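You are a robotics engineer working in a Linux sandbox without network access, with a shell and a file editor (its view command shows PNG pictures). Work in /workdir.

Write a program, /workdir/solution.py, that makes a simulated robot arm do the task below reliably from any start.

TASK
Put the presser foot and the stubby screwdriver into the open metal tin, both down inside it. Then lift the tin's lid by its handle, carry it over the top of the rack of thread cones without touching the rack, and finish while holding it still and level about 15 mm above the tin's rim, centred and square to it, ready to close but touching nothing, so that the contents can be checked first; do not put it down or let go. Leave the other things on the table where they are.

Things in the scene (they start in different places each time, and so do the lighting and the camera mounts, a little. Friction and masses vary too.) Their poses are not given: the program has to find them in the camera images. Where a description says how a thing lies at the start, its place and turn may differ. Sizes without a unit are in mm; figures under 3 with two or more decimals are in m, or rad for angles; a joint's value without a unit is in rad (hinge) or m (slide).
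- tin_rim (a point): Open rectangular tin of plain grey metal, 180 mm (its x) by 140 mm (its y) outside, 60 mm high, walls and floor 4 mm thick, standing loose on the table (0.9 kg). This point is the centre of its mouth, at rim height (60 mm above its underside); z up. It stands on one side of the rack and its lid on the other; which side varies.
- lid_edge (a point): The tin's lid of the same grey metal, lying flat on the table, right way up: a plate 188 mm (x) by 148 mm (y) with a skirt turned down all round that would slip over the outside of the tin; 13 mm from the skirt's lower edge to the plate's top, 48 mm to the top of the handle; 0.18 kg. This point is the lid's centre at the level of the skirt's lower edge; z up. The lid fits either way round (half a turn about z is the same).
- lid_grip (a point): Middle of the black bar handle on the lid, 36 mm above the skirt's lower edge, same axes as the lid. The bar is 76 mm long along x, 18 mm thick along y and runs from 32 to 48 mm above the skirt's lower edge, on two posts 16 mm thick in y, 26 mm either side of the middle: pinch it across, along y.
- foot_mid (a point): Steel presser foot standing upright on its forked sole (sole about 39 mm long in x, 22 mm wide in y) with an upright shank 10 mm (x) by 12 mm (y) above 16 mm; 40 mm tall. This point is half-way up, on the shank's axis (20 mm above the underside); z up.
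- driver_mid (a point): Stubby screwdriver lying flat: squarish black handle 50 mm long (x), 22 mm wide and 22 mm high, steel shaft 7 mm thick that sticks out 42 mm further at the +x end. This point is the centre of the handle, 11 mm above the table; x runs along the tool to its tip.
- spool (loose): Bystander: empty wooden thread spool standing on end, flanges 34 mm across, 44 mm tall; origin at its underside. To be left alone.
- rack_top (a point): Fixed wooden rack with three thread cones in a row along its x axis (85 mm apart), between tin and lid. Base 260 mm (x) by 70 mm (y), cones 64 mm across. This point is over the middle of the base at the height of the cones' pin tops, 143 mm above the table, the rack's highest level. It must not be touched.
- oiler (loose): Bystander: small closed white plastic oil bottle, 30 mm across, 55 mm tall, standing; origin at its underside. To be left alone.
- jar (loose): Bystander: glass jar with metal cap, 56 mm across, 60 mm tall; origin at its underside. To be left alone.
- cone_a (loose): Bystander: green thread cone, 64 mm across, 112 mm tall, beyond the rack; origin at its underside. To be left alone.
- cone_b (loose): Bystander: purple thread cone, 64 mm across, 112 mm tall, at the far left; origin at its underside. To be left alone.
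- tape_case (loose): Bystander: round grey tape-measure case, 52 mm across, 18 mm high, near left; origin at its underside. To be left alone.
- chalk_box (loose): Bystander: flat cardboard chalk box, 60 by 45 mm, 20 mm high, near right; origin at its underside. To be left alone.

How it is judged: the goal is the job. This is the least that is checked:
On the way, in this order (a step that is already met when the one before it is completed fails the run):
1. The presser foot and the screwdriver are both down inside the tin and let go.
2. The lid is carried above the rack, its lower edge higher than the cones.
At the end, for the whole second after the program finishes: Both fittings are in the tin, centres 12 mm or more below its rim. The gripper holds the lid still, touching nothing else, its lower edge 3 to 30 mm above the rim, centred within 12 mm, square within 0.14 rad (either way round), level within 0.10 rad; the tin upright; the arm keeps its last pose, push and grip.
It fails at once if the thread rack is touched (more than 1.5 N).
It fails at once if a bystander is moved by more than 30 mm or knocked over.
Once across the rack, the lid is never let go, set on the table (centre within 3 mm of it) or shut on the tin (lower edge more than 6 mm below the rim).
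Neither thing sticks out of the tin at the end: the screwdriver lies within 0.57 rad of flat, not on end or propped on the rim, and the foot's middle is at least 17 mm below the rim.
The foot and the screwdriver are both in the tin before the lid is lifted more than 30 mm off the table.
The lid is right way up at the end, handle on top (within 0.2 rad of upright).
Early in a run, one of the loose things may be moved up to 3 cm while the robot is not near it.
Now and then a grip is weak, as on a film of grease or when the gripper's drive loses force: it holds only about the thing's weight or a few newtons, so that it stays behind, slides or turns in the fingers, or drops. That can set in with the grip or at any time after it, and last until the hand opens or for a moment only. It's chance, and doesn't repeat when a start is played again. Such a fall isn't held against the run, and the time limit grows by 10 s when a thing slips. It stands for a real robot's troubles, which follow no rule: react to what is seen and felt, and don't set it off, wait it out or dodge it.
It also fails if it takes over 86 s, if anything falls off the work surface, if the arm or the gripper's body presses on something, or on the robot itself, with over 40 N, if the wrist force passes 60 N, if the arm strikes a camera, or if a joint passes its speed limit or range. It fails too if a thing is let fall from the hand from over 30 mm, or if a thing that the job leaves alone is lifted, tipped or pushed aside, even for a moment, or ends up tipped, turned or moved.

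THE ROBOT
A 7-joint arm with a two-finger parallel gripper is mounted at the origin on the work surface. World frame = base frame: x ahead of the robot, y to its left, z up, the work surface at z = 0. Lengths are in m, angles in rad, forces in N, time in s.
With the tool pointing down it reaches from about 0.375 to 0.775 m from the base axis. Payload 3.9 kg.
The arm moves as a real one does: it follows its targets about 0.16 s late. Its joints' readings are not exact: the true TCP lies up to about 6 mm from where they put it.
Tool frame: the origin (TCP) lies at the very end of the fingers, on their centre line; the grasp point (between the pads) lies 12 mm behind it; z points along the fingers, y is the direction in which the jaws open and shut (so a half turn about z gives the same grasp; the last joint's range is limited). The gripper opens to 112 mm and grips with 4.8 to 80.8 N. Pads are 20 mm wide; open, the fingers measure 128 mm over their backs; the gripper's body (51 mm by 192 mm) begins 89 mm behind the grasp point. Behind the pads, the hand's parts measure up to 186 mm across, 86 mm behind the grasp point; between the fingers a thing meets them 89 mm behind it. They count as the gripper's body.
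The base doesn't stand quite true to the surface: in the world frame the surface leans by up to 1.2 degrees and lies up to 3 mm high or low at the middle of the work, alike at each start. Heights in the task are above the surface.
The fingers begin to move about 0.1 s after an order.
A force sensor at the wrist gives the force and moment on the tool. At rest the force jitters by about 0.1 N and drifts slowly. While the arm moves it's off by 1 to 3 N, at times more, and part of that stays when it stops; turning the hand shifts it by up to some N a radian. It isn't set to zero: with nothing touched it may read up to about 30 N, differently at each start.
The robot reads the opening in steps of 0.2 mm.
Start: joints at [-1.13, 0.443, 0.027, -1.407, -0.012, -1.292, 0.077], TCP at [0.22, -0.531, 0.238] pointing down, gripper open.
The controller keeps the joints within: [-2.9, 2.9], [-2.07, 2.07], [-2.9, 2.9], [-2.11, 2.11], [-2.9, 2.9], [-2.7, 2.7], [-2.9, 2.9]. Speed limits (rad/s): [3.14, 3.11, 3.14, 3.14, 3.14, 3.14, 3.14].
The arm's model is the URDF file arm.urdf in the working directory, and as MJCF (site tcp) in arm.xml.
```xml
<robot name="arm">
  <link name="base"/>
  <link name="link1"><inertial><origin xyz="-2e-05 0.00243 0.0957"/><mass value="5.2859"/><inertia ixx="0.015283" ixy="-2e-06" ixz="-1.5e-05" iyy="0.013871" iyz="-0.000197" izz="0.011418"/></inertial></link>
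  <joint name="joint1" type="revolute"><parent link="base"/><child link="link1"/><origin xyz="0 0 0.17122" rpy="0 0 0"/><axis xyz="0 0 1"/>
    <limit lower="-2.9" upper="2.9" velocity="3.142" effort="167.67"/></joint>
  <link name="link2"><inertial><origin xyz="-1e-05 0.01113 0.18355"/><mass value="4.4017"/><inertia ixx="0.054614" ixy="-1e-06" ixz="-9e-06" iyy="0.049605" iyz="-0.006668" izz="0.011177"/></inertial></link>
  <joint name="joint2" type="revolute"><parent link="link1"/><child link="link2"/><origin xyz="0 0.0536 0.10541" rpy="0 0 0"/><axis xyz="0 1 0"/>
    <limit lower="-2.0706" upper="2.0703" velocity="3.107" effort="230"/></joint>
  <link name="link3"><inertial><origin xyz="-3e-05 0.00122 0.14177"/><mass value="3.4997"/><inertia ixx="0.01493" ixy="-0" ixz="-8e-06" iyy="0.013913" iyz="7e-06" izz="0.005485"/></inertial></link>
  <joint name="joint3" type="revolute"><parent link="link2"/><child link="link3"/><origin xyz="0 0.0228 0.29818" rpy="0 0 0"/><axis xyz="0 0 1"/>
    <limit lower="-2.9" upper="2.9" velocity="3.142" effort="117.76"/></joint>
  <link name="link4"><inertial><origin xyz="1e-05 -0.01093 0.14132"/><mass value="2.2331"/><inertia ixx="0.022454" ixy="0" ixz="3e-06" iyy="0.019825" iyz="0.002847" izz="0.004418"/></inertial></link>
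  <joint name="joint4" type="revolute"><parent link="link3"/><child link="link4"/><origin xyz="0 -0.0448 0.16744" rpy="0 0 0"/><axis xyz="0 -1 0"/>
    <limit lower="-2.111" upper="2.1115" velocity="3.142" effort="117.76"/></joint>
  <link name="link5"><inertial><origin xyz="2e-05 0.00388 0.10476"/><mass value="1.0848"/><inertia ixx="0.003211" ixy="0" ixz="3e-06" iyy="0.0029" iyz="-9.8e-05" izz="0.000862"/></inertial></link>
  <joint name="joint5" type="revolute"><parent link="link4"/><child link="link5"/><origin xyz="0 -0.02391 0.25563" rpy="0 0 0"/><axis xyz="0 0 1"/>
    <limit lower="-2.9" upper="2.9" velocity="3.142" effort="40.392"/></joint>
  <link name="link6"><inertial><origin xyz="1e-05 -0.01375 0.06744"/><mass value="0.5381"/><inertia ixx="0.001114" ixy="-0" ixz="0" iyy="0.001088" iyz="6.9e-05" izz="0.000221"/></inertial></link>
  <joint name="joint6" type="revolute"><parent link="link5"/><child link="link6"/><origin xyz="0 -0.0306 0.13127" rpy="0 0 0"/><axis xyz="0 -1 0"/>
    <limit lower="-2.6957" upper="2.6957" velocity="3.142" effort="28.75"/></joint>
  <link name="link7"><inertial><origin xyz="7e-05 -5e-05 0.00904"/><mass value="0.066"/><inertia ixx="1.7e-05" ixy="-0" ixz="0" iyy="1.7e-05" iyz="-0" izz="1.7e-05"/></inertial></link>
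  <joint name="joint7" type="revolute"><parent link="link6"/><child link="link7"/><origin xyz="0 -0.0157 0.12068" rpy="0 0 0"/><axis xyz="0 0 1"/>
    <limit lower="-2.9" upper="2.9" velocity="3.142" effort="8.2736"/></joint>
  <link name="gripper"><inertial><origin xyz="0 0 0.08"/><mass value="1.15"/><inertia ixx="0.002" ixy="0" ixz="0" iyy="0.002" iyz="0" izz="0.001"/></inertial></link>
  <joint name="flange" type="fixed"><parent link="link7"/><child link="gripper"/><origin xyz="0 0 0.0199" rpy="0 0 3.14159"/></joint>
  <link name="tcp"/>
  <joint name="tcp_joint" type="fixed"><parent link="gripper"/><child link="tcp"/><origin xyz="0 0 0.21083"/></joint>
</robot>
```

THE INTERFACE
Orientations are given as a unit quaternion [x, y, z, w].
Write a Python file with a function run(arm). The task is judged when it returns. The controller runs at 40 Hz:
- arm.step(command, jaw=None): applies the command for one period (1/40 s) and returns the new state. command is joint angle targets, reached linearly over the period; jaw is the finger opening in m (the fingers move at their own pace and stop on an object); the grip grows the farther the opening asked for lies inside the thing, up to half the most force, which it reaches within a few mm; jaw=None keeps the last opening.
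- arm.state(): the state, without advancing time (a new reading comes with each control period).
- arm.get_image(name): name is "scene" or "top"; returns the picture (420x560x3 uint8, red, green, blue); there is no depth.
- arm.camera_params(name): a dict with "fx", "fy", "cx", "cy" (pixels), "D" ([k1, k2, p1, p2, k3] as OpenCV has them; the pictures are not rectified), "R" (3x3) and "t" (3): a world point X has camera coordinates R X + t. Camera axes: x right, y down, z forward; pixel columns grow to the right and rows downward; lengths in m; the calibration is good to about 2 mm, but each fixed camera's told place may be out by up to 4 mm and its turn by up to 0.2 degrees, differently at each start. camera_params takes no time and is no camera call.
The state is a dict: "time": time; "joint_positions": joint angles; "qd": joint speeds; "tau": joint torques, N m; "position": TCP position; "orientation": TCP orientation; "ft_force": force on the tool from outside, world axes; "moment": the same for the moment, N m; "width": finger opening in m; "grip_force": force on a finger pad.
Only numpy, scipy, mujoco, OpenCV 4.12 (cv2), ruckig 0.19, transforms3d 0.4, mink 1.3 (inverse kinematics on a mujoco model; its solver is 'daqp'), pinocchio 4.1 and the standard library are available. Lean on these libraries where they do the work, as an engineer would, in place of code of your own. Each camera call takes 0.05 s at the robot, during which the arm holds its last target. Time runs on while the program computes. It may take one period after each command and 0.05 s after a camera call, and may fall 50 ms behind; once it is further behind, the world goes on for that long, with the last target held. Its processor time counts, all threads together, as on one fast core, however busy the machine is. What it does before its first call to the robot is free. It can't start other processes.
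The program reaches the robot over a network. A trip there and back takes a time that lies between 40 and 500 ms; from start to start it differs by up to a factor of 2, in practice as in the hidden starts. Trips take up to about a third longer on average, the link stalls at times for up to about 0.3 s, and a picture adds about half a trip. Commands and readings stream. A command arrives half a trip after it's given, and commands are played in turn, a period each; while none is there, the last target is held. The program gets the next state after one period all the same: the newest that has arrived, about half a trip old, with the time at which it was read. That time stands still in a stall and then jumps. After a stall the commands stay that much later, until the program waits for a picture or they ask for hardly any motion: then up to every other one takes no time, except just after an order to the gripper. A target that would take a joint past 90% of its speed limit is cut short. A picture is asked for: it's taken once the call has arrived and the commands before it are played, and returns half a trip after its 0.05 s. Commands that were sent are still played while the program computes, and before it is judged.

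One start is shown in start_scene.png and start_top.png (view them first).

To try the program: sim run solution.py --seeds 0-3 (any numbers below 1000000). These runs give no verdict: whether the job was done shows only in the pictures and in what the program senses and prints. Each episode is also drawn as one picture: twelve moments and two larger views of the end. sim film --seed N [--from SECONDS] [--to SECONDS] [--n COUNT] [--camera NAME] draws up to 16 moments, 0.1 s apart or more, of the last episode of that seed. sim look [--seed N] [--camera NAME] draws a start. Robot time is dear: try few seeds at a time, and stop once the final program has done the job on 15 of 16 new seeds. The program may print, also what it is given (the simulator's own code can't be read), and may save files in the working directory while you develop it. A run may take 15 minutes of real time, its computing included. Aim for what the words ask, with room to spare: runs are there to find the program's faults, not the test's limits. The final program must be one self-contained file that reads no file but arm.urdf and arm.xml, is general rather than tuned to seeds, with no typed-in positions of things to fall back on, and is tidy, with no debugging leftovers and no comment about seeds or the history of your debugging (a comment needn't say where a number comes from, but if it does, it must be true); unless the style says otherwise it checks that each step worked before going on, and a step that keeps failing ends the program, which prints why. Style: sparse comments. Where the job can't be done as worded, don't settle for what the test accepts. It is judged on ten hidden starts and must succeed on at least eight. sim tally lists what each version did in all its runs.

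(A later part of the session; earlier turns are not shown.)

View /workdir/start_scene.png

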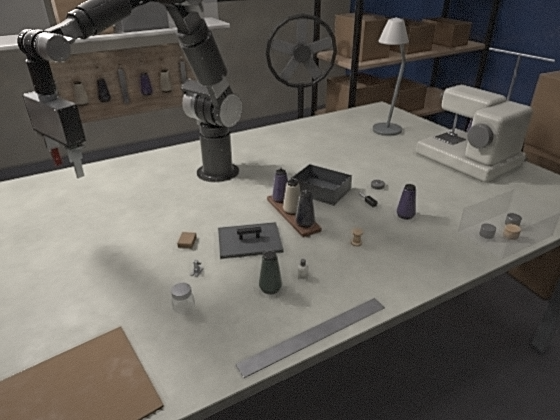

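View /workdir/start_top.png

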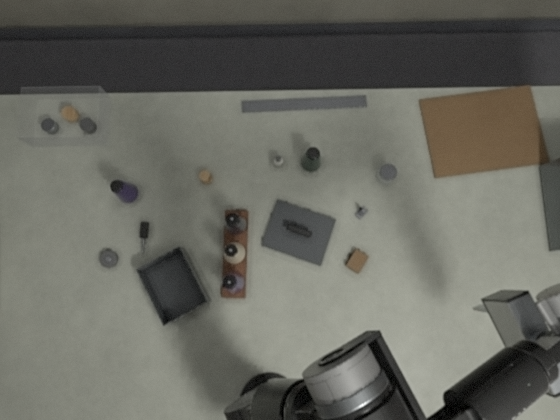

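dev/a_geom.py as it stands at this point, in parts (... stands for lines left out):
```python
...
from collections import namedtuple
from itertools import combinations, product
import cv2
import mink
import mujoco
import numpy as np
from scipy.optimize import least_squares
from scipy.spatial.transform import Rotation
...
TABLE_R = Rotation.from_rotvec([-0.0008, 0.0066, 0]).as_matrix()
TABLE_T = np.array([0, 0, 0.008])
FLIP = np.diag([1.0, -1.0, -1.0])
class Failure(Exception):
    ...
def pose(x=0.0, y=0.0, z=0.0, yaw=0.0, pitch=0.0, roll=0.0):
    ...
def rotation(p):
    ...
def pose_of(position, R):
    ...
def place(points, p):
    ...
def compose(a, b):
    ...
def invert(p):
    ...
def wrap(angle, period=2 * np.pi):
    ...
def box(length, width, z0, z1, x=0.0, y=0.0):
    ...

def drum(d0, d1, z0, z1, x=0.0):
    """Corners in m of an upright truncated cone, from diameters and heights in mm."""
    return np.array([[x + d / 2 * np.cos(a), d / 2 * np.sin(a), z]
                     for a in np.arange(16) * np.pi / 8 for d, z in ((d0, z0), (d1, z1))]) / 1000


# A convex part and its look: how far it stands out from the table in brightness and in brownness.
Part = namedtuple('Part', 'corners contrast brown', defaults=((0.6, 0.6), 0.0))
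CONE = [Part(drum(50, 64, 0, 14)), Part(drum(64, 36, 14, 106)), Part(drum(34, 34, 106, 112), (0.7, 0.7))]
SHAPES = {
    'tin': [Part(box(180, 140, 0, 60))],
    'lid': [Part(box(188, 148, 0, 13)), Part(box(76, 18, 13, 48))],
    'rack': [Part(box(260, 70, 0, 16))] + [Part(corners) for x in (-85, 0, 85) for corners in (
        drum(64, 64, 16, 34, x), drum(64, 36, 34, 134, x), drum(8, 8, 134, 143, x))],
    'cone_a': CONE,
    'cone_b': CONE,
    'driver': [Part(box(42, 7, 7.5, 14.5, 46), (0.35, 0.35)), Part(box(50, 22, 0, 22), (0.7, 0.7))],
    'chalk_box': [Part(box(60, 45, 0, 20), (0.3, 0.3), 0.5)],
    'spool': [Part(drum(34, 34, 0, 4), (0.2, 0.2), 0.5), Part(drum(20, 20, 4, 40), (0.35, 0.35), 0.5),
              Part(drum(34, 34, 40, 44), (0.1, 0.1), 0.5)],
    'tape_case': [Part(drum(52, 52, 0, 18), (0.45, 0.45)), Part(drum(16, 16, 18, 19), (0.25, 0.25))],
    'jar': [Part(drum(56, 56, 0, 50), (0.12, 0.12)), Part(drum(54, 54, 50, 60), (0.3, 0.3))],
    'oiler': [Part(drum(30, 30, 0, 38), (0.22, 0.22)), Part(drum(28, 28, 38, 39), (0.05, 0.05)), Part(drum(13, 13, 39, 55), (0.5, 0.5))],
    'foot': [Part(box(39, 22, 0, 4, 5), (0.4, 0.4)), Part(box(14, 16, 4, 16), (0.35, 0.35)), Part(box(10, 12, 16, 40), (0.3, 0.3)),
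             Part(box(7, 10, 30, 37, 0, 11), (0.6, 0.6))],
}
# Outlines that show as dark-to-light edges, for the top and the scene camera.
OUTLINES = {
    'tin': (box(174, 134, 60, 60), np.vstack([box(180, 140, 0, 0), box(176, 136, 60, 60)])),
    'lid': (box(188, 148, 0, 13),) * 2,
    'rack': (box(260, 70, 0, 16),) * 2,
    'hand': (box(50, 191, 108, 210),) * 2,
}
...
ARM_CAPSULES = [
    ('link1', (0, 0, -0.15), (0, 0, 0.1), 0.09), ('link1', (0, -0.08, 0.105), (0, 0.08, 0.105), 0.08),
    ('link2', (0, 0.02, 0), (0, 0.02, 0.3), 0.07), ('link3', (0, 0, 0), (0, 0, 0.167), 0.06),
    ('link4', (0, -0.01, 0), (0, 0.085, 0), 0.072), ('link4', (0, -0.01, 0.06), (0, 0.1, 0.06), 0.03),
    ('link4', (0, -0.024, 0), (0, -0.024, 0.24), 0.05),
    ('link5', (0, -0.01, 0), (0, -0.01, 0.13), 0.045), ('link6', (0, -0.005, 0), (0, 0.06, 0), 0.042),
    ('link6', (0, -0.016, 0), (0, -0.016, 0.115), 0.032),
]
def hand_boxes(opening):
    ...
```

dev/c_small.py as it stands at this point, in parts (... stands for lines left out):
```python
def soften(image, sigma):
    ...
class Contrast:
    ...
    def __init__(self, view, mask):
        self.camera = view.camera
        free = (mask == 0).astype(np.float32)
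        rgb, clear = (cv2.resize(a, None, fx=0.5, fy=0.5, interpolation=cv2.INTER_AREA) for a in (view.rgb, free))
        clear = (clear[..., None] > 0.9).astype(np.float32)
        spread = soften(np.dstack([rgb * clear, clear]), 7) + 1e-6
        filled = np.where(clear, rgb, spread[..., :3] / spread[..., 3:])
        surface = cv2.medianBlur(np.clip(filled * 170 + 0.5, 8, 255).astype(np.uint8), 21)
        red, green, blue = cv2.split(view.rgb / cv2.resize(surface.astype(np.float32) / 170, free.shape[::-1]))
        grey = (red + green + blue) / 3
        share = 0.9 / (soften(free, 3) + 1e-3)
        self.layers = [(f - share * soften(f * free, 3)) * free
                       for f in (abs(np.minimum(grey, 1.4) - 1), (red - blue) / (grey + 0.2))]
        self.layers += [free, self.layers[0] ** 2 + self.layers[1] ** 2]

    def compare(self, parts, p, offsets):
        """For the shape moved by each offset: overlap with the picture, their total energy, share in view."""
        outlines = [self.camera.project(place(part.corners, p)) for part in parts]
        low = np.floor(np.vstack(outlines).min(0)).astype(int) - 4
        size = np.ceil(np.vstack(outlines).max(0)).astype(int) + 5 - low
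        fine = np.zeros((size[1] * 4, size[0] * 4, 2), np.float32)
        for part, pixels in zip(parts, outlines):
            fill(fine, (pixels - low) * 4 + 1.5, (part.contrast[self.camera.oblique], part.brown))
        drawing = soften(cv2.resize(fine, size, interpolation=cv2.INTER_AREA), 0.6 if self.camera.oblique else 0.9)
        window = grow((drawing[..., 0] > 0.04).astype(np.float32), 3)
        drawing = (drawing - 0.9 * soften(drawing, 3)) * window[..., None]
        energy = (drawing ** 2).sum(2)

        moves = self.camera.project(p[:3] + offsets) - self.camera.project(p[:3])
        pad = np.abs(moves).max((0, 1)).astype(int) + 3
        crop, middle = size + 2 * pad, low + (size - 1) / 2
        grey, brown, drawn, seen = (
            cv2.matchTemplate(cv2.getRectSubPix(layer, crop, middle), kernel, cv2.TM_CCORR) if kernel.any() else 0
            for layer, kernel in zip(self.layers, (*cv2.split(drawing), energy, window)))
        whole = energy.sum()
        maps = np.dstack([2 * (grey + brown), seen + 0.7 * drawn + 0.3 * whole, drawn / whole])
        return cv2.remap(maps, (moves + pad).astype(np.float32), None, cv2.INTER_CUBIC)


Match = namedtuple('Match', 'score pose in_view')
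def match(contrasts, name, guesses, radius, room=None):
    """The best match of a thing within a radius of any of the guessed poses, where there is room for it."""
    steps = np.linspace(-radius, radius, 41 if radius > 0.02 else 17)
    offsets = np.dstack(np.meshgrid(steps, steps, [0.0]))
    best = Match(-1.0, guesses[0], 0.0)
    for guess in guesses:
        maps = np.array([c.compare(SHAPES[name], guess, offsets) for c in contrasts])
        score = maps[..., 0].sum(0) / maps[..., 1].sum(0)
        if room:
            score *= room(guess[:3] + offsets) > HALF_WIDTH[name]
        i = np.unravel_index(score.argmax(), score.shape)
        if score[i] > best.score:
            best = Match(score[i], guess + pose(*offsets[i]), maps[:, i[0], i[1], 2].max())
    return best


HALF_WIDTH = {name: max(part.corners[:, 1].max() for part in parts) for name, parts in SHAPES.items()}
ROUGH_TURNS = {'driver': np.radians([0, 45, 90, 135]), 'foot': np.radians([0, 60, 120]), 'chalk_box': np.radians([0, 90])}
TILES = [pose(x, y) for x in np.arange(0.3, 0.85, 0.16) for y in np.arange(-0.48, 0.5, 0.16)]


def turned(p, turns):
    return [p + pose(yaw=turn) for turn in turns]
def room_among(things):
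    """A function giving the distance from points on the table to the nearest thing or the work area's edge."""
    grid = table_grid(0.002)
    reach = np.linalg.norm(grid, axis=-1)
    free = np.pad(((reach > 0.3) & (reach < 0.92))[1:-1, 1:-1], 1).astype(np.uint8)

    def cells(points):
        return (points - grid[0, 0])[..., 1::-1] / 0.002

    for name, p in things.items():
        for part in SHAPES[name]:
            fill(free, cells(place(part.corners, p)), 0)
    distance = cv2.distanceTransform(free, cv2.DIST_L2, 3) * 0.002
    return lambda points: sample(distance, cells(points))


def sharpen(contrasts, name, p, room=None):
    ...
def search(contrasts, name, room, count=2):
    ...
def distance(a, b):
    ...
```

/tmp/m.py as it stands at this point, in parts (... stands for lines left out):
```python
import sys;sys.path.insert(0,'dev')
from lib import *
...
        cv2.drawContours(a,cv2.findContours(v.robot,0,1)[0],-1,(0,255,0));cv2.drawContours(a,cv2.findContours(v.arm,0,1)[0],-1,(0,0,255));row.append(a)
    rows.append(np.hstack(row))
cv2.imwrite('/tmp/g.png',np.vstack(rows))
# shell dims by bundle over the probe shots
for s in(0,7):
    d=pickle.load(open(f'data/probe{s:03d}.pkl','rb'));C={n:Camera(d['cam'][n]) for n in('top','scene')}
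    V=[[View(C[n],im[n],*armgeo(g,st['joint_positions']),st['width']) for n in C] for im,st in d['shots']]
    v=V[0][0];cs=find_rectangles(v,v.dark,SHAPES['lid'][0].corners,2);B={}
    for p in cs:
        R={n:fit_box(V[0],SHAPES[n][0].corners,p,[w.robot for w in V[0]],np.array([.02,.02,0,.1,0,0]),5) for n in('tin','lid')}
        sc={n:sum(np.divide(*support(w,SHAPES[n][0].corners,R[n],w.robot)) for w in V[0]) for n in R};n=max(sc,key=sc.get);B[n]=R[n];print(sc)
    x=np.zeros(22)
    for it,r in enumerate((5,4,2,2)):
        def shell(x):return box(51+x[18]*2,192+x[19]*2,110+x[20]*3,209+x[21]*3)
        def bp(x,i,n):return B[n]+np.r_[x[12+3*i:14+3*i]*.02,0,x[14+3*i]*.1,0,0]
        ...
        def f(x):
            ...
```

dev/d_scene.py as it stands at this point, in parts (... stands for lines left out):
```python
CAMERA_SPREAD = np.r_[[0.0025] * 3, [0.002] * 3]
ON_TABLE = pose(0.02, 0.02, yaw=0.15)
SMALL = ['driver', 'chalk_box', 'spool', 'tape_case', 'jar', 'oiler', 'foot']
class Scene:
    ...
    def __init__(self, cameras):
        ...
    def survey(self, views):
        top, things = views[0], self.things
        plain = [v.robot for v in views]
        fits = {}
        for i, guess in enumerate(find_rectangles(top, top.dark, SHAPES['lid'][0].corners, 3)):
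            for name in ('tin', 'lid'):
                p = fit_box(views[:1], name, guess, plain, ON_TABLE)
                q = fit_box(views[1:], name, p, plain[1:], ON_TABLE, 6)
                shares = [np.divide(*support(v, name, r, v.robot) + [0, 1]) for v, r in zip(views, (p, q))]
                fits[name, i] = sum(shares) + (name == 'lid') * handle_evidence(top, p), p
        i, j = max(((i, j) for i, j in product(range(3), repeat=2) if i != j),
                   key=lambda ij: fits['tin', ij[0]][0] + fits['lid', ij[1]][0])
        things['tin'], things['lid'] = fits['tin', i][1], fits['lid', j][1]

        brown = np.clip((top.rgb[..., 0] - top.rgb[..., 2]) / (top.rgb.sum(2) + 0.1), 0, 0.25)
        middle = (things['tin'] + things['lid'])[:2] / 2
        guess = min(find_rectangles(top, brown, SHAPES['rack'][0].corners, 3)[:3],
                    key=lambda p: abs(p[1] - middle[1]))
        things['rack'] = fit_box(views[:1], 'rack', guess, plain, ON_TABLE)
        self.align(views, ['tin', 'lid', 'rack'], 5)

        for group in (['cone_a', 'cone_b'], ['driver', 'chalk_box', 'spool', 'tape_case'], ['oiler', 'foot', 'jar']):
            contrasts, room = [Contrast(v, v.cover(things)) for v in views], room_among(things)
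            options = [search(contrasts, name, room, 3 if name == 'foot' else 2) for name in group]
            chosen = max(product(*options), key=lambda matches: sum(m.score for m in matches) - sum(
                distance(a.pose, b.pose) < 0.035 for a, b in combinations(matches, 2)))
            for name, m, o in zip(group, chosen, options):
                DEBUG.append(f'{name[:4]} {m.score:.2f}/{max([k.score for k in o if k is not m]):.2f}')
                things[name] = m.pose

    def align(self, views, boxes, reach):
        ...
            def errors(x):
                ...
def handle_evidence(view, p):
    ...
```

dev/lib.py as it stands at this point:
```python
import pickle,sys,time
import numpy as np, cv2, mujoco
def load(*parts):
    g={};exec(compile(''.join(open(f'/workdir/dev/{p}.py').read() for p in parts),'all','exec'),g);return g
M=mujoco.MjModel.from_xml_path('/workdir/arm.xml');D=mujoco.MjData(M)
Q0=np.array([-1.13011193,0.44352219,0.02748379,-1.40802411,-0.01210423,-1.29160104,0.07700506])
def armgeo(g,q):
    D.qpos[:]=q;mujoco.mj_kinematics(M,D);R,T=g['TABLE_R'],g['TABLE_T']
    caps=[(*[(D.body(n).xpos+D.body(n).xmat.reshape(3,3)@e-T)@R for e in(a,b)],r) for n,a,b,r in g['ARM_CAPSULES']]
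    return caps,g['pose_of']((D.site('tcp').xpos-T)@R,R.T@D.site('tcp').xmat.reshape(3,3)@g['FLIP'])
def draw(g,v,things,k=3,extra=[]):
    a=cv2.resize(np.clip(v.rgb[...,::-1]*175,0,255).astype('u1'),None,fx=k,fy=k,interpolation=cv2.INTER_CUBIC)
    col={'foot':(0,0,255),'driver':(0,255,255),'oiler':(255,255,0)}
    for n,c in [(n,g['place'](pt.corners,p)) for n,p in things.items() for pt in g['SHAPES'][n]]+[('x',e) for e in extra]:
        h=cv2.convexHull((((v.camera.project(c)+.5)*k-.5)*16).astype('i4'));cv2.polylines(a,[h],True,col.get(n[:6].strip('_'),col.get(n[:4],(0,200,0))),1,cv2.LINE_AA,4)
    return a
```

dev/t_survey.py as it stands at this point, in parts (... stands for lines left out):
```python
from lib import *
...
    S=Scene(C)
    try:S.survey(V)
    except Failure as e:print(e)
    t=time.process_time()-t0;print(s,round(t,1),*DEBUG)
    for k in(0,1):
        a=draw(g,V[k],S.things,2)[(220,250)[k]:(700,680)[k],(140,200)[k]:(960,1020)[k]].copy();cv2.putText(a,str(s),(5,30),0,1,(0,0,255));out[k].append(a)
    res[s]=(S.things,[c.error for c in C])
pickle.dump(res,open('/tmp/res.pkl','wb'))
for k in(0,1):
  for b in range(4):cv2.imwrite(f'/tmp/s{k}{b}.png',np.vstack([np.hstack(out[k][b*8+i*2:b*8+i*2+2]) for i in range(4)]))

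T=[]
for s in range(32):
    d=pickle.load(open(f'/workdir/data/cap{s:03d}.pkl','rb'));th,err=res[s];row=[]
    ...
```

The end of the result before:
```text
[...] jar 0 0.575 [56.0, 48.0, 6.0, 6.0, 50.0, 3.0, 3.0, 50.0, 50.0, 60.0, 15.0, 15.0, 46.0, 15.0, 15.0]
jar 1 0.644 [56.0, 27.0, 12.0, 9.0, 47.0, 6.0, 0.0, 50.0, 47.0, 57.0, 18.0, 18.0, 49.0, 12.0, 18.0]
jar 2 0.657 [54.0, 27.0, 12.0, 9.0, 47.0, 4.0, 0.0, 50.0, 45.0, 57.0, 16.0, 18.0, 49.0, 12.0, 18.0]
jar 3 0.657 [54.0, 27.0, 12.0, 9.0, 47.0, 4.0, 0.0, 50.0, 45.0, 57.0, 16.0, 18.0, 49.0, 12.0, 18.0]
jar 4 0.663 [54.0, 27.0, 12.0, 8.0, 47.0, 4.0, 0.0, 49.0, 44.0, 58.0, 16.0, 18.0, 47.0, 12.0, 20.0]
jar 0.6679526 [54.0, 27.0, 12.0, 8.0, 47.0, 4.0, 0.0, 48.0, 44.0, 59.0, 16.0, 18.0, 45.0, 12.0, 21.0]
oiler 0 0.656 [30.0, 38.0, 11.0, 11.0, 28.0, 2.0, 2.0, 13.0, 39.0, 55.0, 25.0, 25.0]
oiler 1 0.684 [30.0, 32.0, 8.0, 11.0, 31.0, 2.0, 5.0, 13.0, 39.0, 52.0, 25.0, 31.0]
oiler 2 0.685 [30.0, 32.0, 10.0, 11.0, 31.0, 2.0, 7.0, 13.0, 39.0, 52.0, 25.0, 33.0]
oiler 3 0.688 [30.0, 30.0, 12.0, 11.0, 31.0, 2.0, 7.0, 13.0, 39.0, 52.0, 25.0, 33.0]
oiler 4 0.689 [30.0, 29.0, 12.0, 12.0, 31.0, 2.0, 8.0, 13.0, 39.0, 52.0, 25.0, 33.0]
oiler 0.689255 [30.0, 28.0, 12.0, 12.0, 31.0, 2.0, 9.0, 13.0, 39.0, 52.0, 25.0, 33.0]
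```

```bash
cd /workdir/dev; python - <<'E'
s=open('a_geom.py').read()
a=s.index("# A convex part and its look");b=s.index("# Outlines that show")
s=s[:a]+'''# The things as convex solids, with the origin on the underside.
CONE = [drum(64, 64, 0, 14), drum(64, 36, 14, 112)]
SOLIDS = {
    'tin': [box(180, 140, 0, 60)],
    'lid': [box(188, 148, 0, 13), box(76, 18, 13, 48)],
    'rack': [box(260, 70, 0, 16)] + [corners for x in (-85, 0, 85) for corners in (
        drum(64, 64, 16, 34, x), drum(64, 36, 34, 134, x), drum(8, 8, 134, 143, x))],
    'cone_a': CONE,
    'cone_b': CONE,
    'driver': [box(52, 22, 0, 22), box(42, 7, 7.5, 14.5, 46)],
    'foot': [box(39, 22, 0, 8, 1), box(12, 12, 8, 40), box(7, 10, 30, 37, 0, 11)],
    'chalk_box': [box(60, 45, 0, 20)],
    'spool': [drum(34, 34, 0, 44)],
    'tape_case': [drum(52, 52, 0, 18)],
    'jar': [drum(56, 56, 0, 60)],
    'oiler': [drum(30, 30, 0, 38), drum(14, 14, 38, 55)],
}
# How the small things look, painted part by part: contrast to the table in the top and scene pictures, brownness.
Part = namedtuple('Part', 'corners contrast brown', defaults=(0.0,))
CONE_LOOK = [Part(drum(50, 64, 0, 14), (0.55, 0.6)), Part(drum(64, 34, 14, 112), (0.55, 0.6)),
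             Part(drum(32, 32, 112, 112), (0.7, 0.55))]
LOOKS = {
    'cone_a': CONE_LOOK,
    'cone_b': CONE_LOOK,
    'driver': [Part(box(42, 6, 8, 14, 46), (0.34, 0.32)), Part(box(48, 20, 0, 20), (0.64, 0.66))],
    'foot': [Part(box(39, 22, 0, 2, 1), (0.32, 0.54)), Part(box(15, 10, 4, 16), (0.5, 0.44)),
             Part(box(8, 9, 16, 40), (0.18, 0.36)), Part(box(4, 8, 31, 35, 0, 10), (0.84, 0.76))],
    'chalk_box': [Part(box(60, 45, 0, 20), (0.3, 0.3), 0.45)],
    'spool': [Part(drum(32, 32, 0, 3), (0.2, 0.2), 0.35), Part(drum(20, 20, 4, 40), (0.35, 0.35), 0.4),
              Part(drum(32, 32, 41, 44), (0.1, 0.1), 0.35)],
    'tape_case': [Part(drum(52, 52, 0, 18), (0.45, 0.5)), Part(drum(16, 16, 18, 19), (0.25, 0.25))],
    'jar': [Part(drum(54, 54, 0, 27), (0.24, 0.16)), Part(drum(47, 47, 2, 27), (0.08, 0.0)),
            Part(drum(48, 48, 44, 59), (0.32, 0.36)), Part(drum(45, 45, 59, 59), (0.24, 0.4))],
    'oiler': [Part(drum(30, 30, 0, 28), (0.24, 0.24)), Part(drum(30, 30, 28, 29), (0.04, 0.18)),
              Part(drum(13, 13, 39, 52), (0.5, 0.66))],
}
'''+s[b:]
open('a_geom.py','w').write(s)
s=open('b_cam.py').read().replace("""for part in SHAPES[name]:
                fill(mask, self.camera.project(place(part.corners, p)))""","""for corners in SOLIDS[name]:
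                fill(mask, self.camera.project(place(corners, p)))""");open('b_cam.py','w').write(s)
s=open('c_small.py').read().replace("c.compare(SHAPES","c.compare(LOOKS").replace("""for part in SHAPES[name]:
            fill(free, cells(place(part.corners, p)), 0)""","""for corners in SOLIDS[name]:
            fill(free, cells(place(corners, p)), 0)""").replace("{name: max(part.corners[:, 1].max() for part in parts) for name, parts in SHAPES.items()}","{name: solids[0][:, 1].max() for name, solids in SOLIDS.items()}");open('c_small.py','w').write(s)
s=open('d_scene.py').read().replace("SHAPES['lid'][0].corners","SOLIDS['lid'][0]").replace("SHAPES['rack'][0].corners","SOLIDS['rack'][0]");open('d_scene.py','w').write(s)
s=open('lib.py').read().replace("pt.corners,p","pt,p").replace("SHAPES","SOLIDS");open('lib.py','w').write(s)
E
OMP_NUM_THREADS=1 python t_survey.py | sed 's/cone.*driv/driv/'
```

View /tmp/c.png

```text
0 2.4 driv 0.83/0.52 chal 0.54/0.32 spoo 0.61/0.37 tape 0.69/0.49 oile 0.71/0.42 foot 0.88/0.58 jar 0.79/0.39
1 2.8 driv 0.82/0.56 chal 0.71/0.35 spoo 0.66/0.42 tape 0.83/0.40 oile 0.77/0.41 foot 0.86/0.57 jar 0.56/0.38
2 3.0 driv 0.85/0.55 chal 0.70/0.37 spoo 0.72/0.37 tape 0.77/0.44 oile 0.75/0.37 foot 0.79/0.51 jar 0.73/0.43
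3 3.1 driv 0.86/0.51 chal 0.64/0.31 spoo 0.47/0.44 tape 0.71/0.44 oile 0.75/0.36 foot 0.89/0.57 jar 0.57/0.40
4 2.9 driv 0.92/0.54 chal 0.65/0.34 spoo 0.65/0.35 tape 0.80/0.56 oile 0.74/0.45 foot 0.88/0.43 jar 0.74/0.38
5 3.0 driv 0.84/0.52 chal 0.67/0.30 spoo 0.64/0.46 tape 0.80/0.56 oile 0.77/0.45 foot 0.90/0.73 jar 0.79/0.47
6 3.1 driv 0.83/0.56 chal 0.65/0.31 spoo 0.63/0.39 tape 0.78/0.55 oile 0.68/0.44 foot 0.88/0.55 jar 0.75/0.29
7 2.8 driv 0.90/0.56 chal 0.68/0.33 spoo 0.66/0.33 tape 0.78/0.49 oile 0.69/0.47 foot 0.77/0.51 jar 0.76/0.38
8 3.5 driv 0.86/0.51 chal 0.67/0.32 spoo 0.66/0.34 tape 0.81/0.51 oile 0.78/0.35 foot 0.85/0.48 jar 0.54/0.32
9 2.7 driv 0.85/0.56 chal 0.60/0.29 spoo 0.59/0.44 tape 0.72/0.52 oile 0.44/0.39 foot 0.90/0.62 jar 0.46/0.45
10 3.2 driv 0.89/0.49 chal 0.63/0.31 spoo 0.63/0.36 tape 0.77/0.49 oile 0.70/0.44 foot 0.78/0.60 jar 0.43/0.34
11 2.1 driv 0.87/0.53 chal 0.66/0.31 spoo 0.68/0.27 tape 0.80/0.39 oile 0.82/0.36 foot 0.88/0.50 jar 0.45/0.44
12 2.0 driv 0.84/0.53 chal 0.58/0.32 spoo 0.65/0.35 tape 0.78/0.54 oile 0.39/0.39 foot 0.81/0.56 jar 0.53/0.31
13 2.0 driv 0.86/0.56 chal 0.65/0.31 spoo 0.65/0.36 tape 0.74/0.53 oile 0.39/0.38 foot 0.80/0.51 jar 0.52/0.37
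14 2.2 driv 0.78/0.51 chal 0.70/0.38 spoo 0.62/0.34 tape 0.82/0.50 oile 0.45/0.41 foot 0.82/0.45 jar 0.55/0.34
15 3.0 driv 0.88/0.52 chal 0.69/0.34 spoo 0.70/0.34 tape 0.84/0.49 oile 0.79/0.36 foot 0.82/0.54 jar 0.34/0.32
16 2.2 driv 0.90/0.51 chal 0.66/0.29 spoo 0.65/0.38 tape 0.79/0.48 oile 0.71/0.39 foot 0.84/0.59 jar 0.43/0.41
17 2.0 driv 0.90/0.54 chal 0.66/0.33 spoo 0.67/0.35 tape 0.78/0.50 oile 0.81/0.42 foot 0.86/0.57 jar 0.77/0.46
18 2.3 driv 0.71/0.62 chal 0.57/0.32 spoo 0.64/0.35 tape 0.75/0.52 oile 0.42/0.44 foot 0.89/0.49 jar 0.75/0.40
19 3.3 driv 0.79/0.56 chal 0.65/0.30 spoo 0.67/0.38 tape 0.84/0.52 oile 0.75/0.37 foot 0.74/0.59 jar 0.60/0.37
20 3.2 driv 0.87/0.56 chal 0.60/0.28 spoo 0.74/0.36 tape 0.87/0.45 oile 0.85/0.41 foot 0.77/0.49 jar 0.69/0.36
21 3.2 driv 0.86/0.49 chal 0.69/0.32 spoo 0.59/0.45 tape 0.79/0.48 oile 0.79/0.46 foot 0.90/0.55 jar 0.71/0.36
22 3.1 driv 0.83/0.46 chal 0.62/0.33 spoo 0.52/0.34 tape 0.86/0.44 oile 0.78/0.42 foot 0.86/0.61 jar 0.71/0.41
23 3.1 driv 0.88/0.47 chal 0.67/0.32 spoo 0.70/0.38 tape 0.72/0.42 oile 0.66/0.40 foot 0.80/0.45 jar 0.41/0.34
24 3.2 driv 0.71/0.53 chal 0.50/0.28 spoo 0.56/0.35 tape 0.74/0.47 oile 0.71/0.51 foot 0.77/0.49 jar 0.71/0.37
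25 2.7 driv 0.82/0.49 chal 0.62/0.32 spoo 0.55/0.38 tape 0.75/0.49 oile 0.66/0.40 foot 0.84/0.47 jar 0.53/0.33
26 2.0 driv 0.85/0.52 chal 0.64/0.31 spoo 0.70/0.36 tape 0.75/0.42 oile 0.59/0.50 foot 0.61/0.61 jar 0.72/0.48
27 2.3 driv 0.83/0.47 chal 0.68/0.41 spoo 0.63/0.36 tape 0.75/0.46 oile 0.57/0.53 foot 0.78/0.48 jar 0.60/0.25
28 2.8 driv 0.76/0.47 chal 0.61/0.32 spoo 0.56/0.32 tape 0.75/0.46 oile 0.66/0.41 foot 0.82/0.42 jar 0.42/0.32
29 2.3 driv 0.81/0.53 chal 0.70/0.31 spoo 0.66/0.42 tape 0.79/0.47 oile 0.58/0.43 foot 0.78/0.57 jar 0.66/0.44
30 2.0 driv 0.80/0.54 chal 0.66/0.33 spoo 0.66/0.38 tape 0.82/0.48 oile 0.47/0.43 foot 0.71/0.59 jar 0.48/0.41
31 2.2 driv 0.83/0.53 chal 0.66/0.35 spoo 0.64/0.34 tape 0.82/0.55 oile 0.86/0.33 foot 0.80/0.45 jar 0.73/0.42
```

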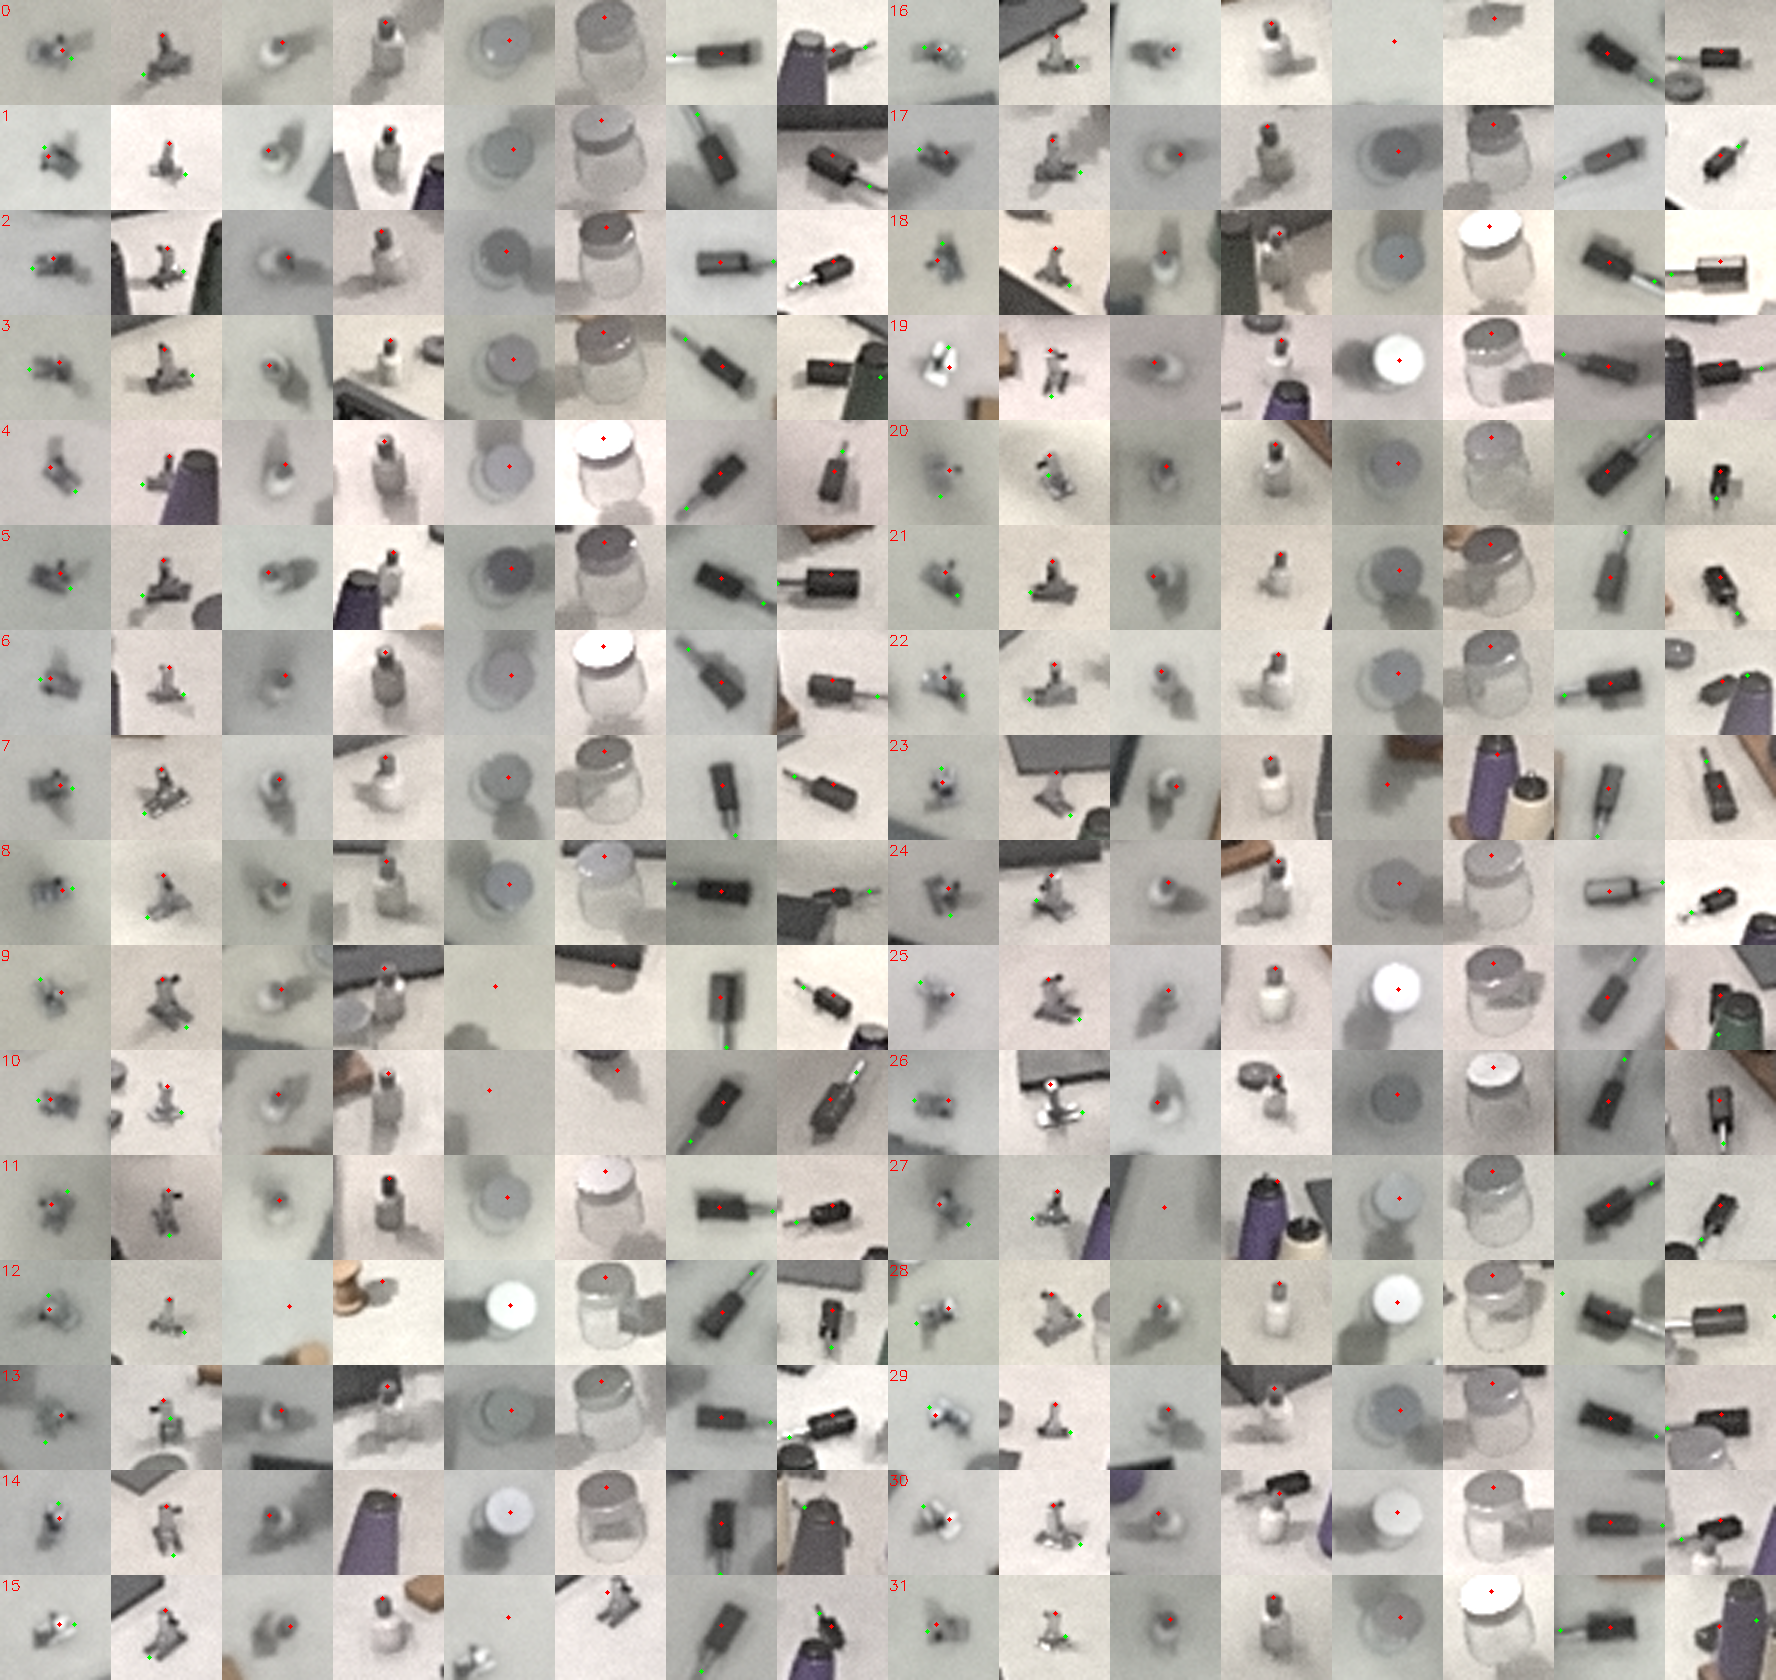

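```bash
cd /workdir/dev; cp /tmp/res.pkl /tmp/res_prev.pkl; python - <<'E'
s=open('c_small.py').read()
s=s.replace("maps = np.dstack([2 * (grey + brown), seen + 0.7 * drawn + 0.3 * whole, drawn / whole])","maps = np.dstack([2 * (grey + brown) / (seen + drawn + 0.05 * whole), drawn / whole])")
s=s.replace("overlap with the picture, their total energy, share in view","its likeness to the picture and the share of it in view")
s=s.replace("        score = maps[..., 0].sum(0) / maps[..., 1].sum(0)\n","""        likeness, in_view = np.moveaxis(maps, -1, 0)
        mean = (likeness * in_view).sum(0) / (0.8 * in_view.sum(0) + 0.2 * len(maps))
        score = mean - 0.3 * (np.maximum(mean - likeness, 0) * in_view).max(0)
""").replace("maps[:, i[0], i[1], 2].max()","in_view[:, i[0], i[1]].max()").replace("abs(np.minimum(grey, 1.4) - 1)","np.maximum(1 - grey, np.minimum(1.4 * (grey - 1), 0.45))")
open('c_small.py','w').write(s)
E
OMP_NUM_THREADS=1 python t_survey.py | sed 's/cone.*driv/driv/'; python -c "
import pickle,numpy as np
a,b=[pickle.load(open(f,'rb')) for f in('/tmp/res.pkl','/tmp/res_prev.pkl')]
for s in a:
  print(s,{n:(a[s][0][n]-b[s][0][n])[[0,1,3]].round(3).tolist() for n in a[s][0] if n[:4]!='cone' and (abs(a[s][0][n]-b[s][0][n])[:2].max()>.003 or n in('foot','driver') and np.cos(a[s][0][n][3]-b[s][0][n][3])<.95)})"
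```

View /tmp/c.png

```text
0 2.1 driv 0.79/0.48 chal 0.52/0.29 spoo 0.60/0.34 tape 0.62/0.40 oile 0.60/0.37 foot 0.83/0.58 jar 0.65/0.28
1 2.6 driv 0.79/0.52 chal 0.68/0.33 spoo 0.65/0.40 tape 0.81/0.39 oile 0.71/0.39 foot 0.84/0.51 jar 0.53/0.29
2 3.1 driv 0.83/0.52 chal 0.68/0.35 spoo 0.71/0.35 tape 0.73/0.41 oile 0.68/0.36 foot 0.75/0.50 jar 0.69/0.27
3 3.0 driv 0.83/0.47 chal 0.62/0.27 spoo 0.45/0.43 tape 0.68/0.41 oile 0.67/0.34 foot 0.86/0.53 jar 0.50/0.28
4 3.0 driv 0.89/0.51 chal 0.62/0.33 spoo 0.64/0.34 tape 0.78/0.51 oile 0.67/0.41 foot 0.85/0.42 jar 0.63/0.22
5 3.0 driv 0.80/0.48 chal 0.65/0.26 spoo 0.63/0.45 tape 0.76/0.43 oile 0.69/0.39 foot 0.88/0.69 jar 0.73/0.31
6 3.1 driv 0.80/0.53 chal 0.63/0.28 spoo 0.60/0.38 tape 0.75/0.50 oile 0.64/0.36 foot 0.85/0.47 jar 0.63/0.27
7 3.2 driv 0.87/0.53 chal 0.66/0.28 spoo 0.60/0.31 tape 0.74/0.47 oile 0.67/0.41 foot 0.76/0.55 jar 0.74/0.37
8 2.5 driv 0.82/0.47 chal 0.64/0.28 spoo 0.64/0.32 tape 0.79/0.49 oile 0.76/0.38 foot 0.80/0.46 jar 0.55/0.20
9 2.5 driv 0.82/0.48 chal 0.57/0.29 spoo 0.56/0.44 tape 0.67/0.50 oile 0.44/0.40 foot 0.86/0.56 jar 0.36/0.28
10 3.1 driv 0.85/0.46 chal 0.60/0.28 spoo 0.61/0.33 tape 0.74/0.44 oile 0.62/0.39 foot 0.75/0.61 jar 0.37/0.30
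11 2.5 driv 0.85/0.47 chal 0.64/0.30 spoo 0.67/0.25 tape 0.77/0.37 oile 0.74/0.34 foot 0.84/0.49 jar 0.45/0.30
12 2.5 driv 0.82/0.47 chal 0.56/0.31 spoo 0.64/0.33 tape 0.75/0.50 oile 0.44/0.38 foot 0.73/0.54 jar 0.46/0.27
13 3.2 driv 0.83/0.48 chal 0.63/0.29 spoo 0.62/0.34 tape 0.66/0.51 oile 0.43/0.34 foot 0.75/0.50 jar 0.33/0.21
14 3.1 driv 0.73/0.44 chal 0.67/0.36 spoo 0.60/0.34 tape 0.79/0.49 oile 0.45/0.45 foot 0.73/0.54 jar 0.45/0.34
15 3.0 driv 0.84/0.44 chal 0.67/0.33 spoo 0.66/0.35 tape 0.81/0.48 oile 0.72/0.32 foot 0.68/0.56 jar 0.38/0.32
16 3.1 driv 0.86/0.44 chal 0.63/0.26 spoo 0.63/0.37 tape 0.76/0.45 oile 0.59/0.46 foot 0.79/0.57 jar 0.34/0.27
17 3.1 driv 0.87/0.46 chal 0.64/0.31 spoo 0.64/0.33 tape 0.71/0.49 oile 0.73/0.34 foot 0.83/0.58 jar 0.73/0.33
18 3.1 driv 0.68/0.60 chal 0.55/0.31 spoo 0.61/0.33 tape 0.71/0.53 oile 0.41/0.43 foot 0.86/0.48 jar 0.68/0.34
19 3.1 driv 0.74/0.53 chal 0.62/0.27 spoo 0.63/0.36 tape 0.80/0.47 oile 0.64/0.30 foot 0.61/0.58 jar 0.49/0.36
20 3.1 driv 0.85/0.51 chal 0.57/0.27 spoo 0.72/0.34 tape 0.83/0.44 oile 0.78/0.28 foot 0.75/0.44 jar 0.64/0.28
21 3.1 driv 0.82/0.45 chal 0.66/0.31 spoo 0.58/0.43 tape 0.77/0.47 oile 0.74/0.32 foot 0.84/0.53 jar 0.70/0.27
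22 3.0 driv 0.80/0.43 chal 0.60/0.32 spoo 0.51/0.32 tape 0.83/0.41 oile 0.74/0.38 foot 0.80/0.58 jar 0.66/0.29
23 3.1 driv 0.85/0.43 chal 0.63/0.31 spoo 0.67/0.37 tape 0.68/0.43 oile 0.58/0.45 foot 0.72/0.51 jar 0.46/0.34
24 3.1 driv 0.65/0.46 chal 0.45/0.25 spoo 0.55/0.33 tape 0.69/0.45 oile 0.62/0.42 foot 0.75/0.52 jar 0.65/0.28
25 3.1 driv 0.78/0.45 chal 0.56/0.31 spoo 0.53/0.37 tape 0.71/0.46 oile 0.58/0.34 foot 0.75/0.43 jar 0.48/0.32
26 3.0 driv 0.82/0.44 chal 0.62/0.30 spoo 0.68/0.34 tape 0.72/0.39 oile 0.59/0.50 foot 0.66/0.57 jar 0.74/0.31
27 3.1 driv 0.80/0.41 chal 0.65/0.36 spoo 0.61/0.34 tape 0.70/0.45 oile 0.51/0.44 foot 0.73/0.55 jar 0.47/0.22
28 3.2 driv 0.72/0.43 chal 0.58/0.31 spoo 0.54/0.30 tape 0.71/0.45 oile 0.60/0.38 foot 0.75/0.47 jar 0.38/0.36
29 3.1 driv 0.78/0.48 chal 0.68/0.28 spoo 0.65/0.41 tape 0.76/0.44 oile 0.61/0.28 foot 0.68/0.56 jar 0.62/0.29
30 3.1 driv 0.77/0.52 chal 0.64/0.31 spoo 0.64/0.37 tape 0.78/0.46 oile 0.47/0.38 foot 0.58/0.56 jar 0.32/0.26
31 2.4 driv 0.79/0.50 chal 0.63/0.32 spoo 0.62/0.32 tape 0.80/0.43 oile 0.80/0.29 foot 0.77/0.43 jar 0.53/0.25
0 {}
1 {}
2 {}
3 {}
4 {}
5 {}
6 {}
7 {}
8 {}
9 {'jar': [-0.033, -0.412, 0.0]}
10 {'jar': [0.012, -0.363, 0.0]}
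11 {}
12 {'oiler': [0.039, 0.39, 0.0]}
13 {}
14 {}
15 {'jar': [0.056, 0.383, 0.0]}
16 {'jar': [-0.083, 0.033, 0.0]}
17 {}
18 {}
19 {}
20 {}
21 {}
22 {}
23 {}
24 {}
25 {}
26 {}
27 {'oiler': [0.228, -0.414, 0.0]}
28 {'driver': [0.0, 0.0, 3.142]}
29 {}
30 {'foot': [0.201, 0.168, -3.281]}
31 {}
```

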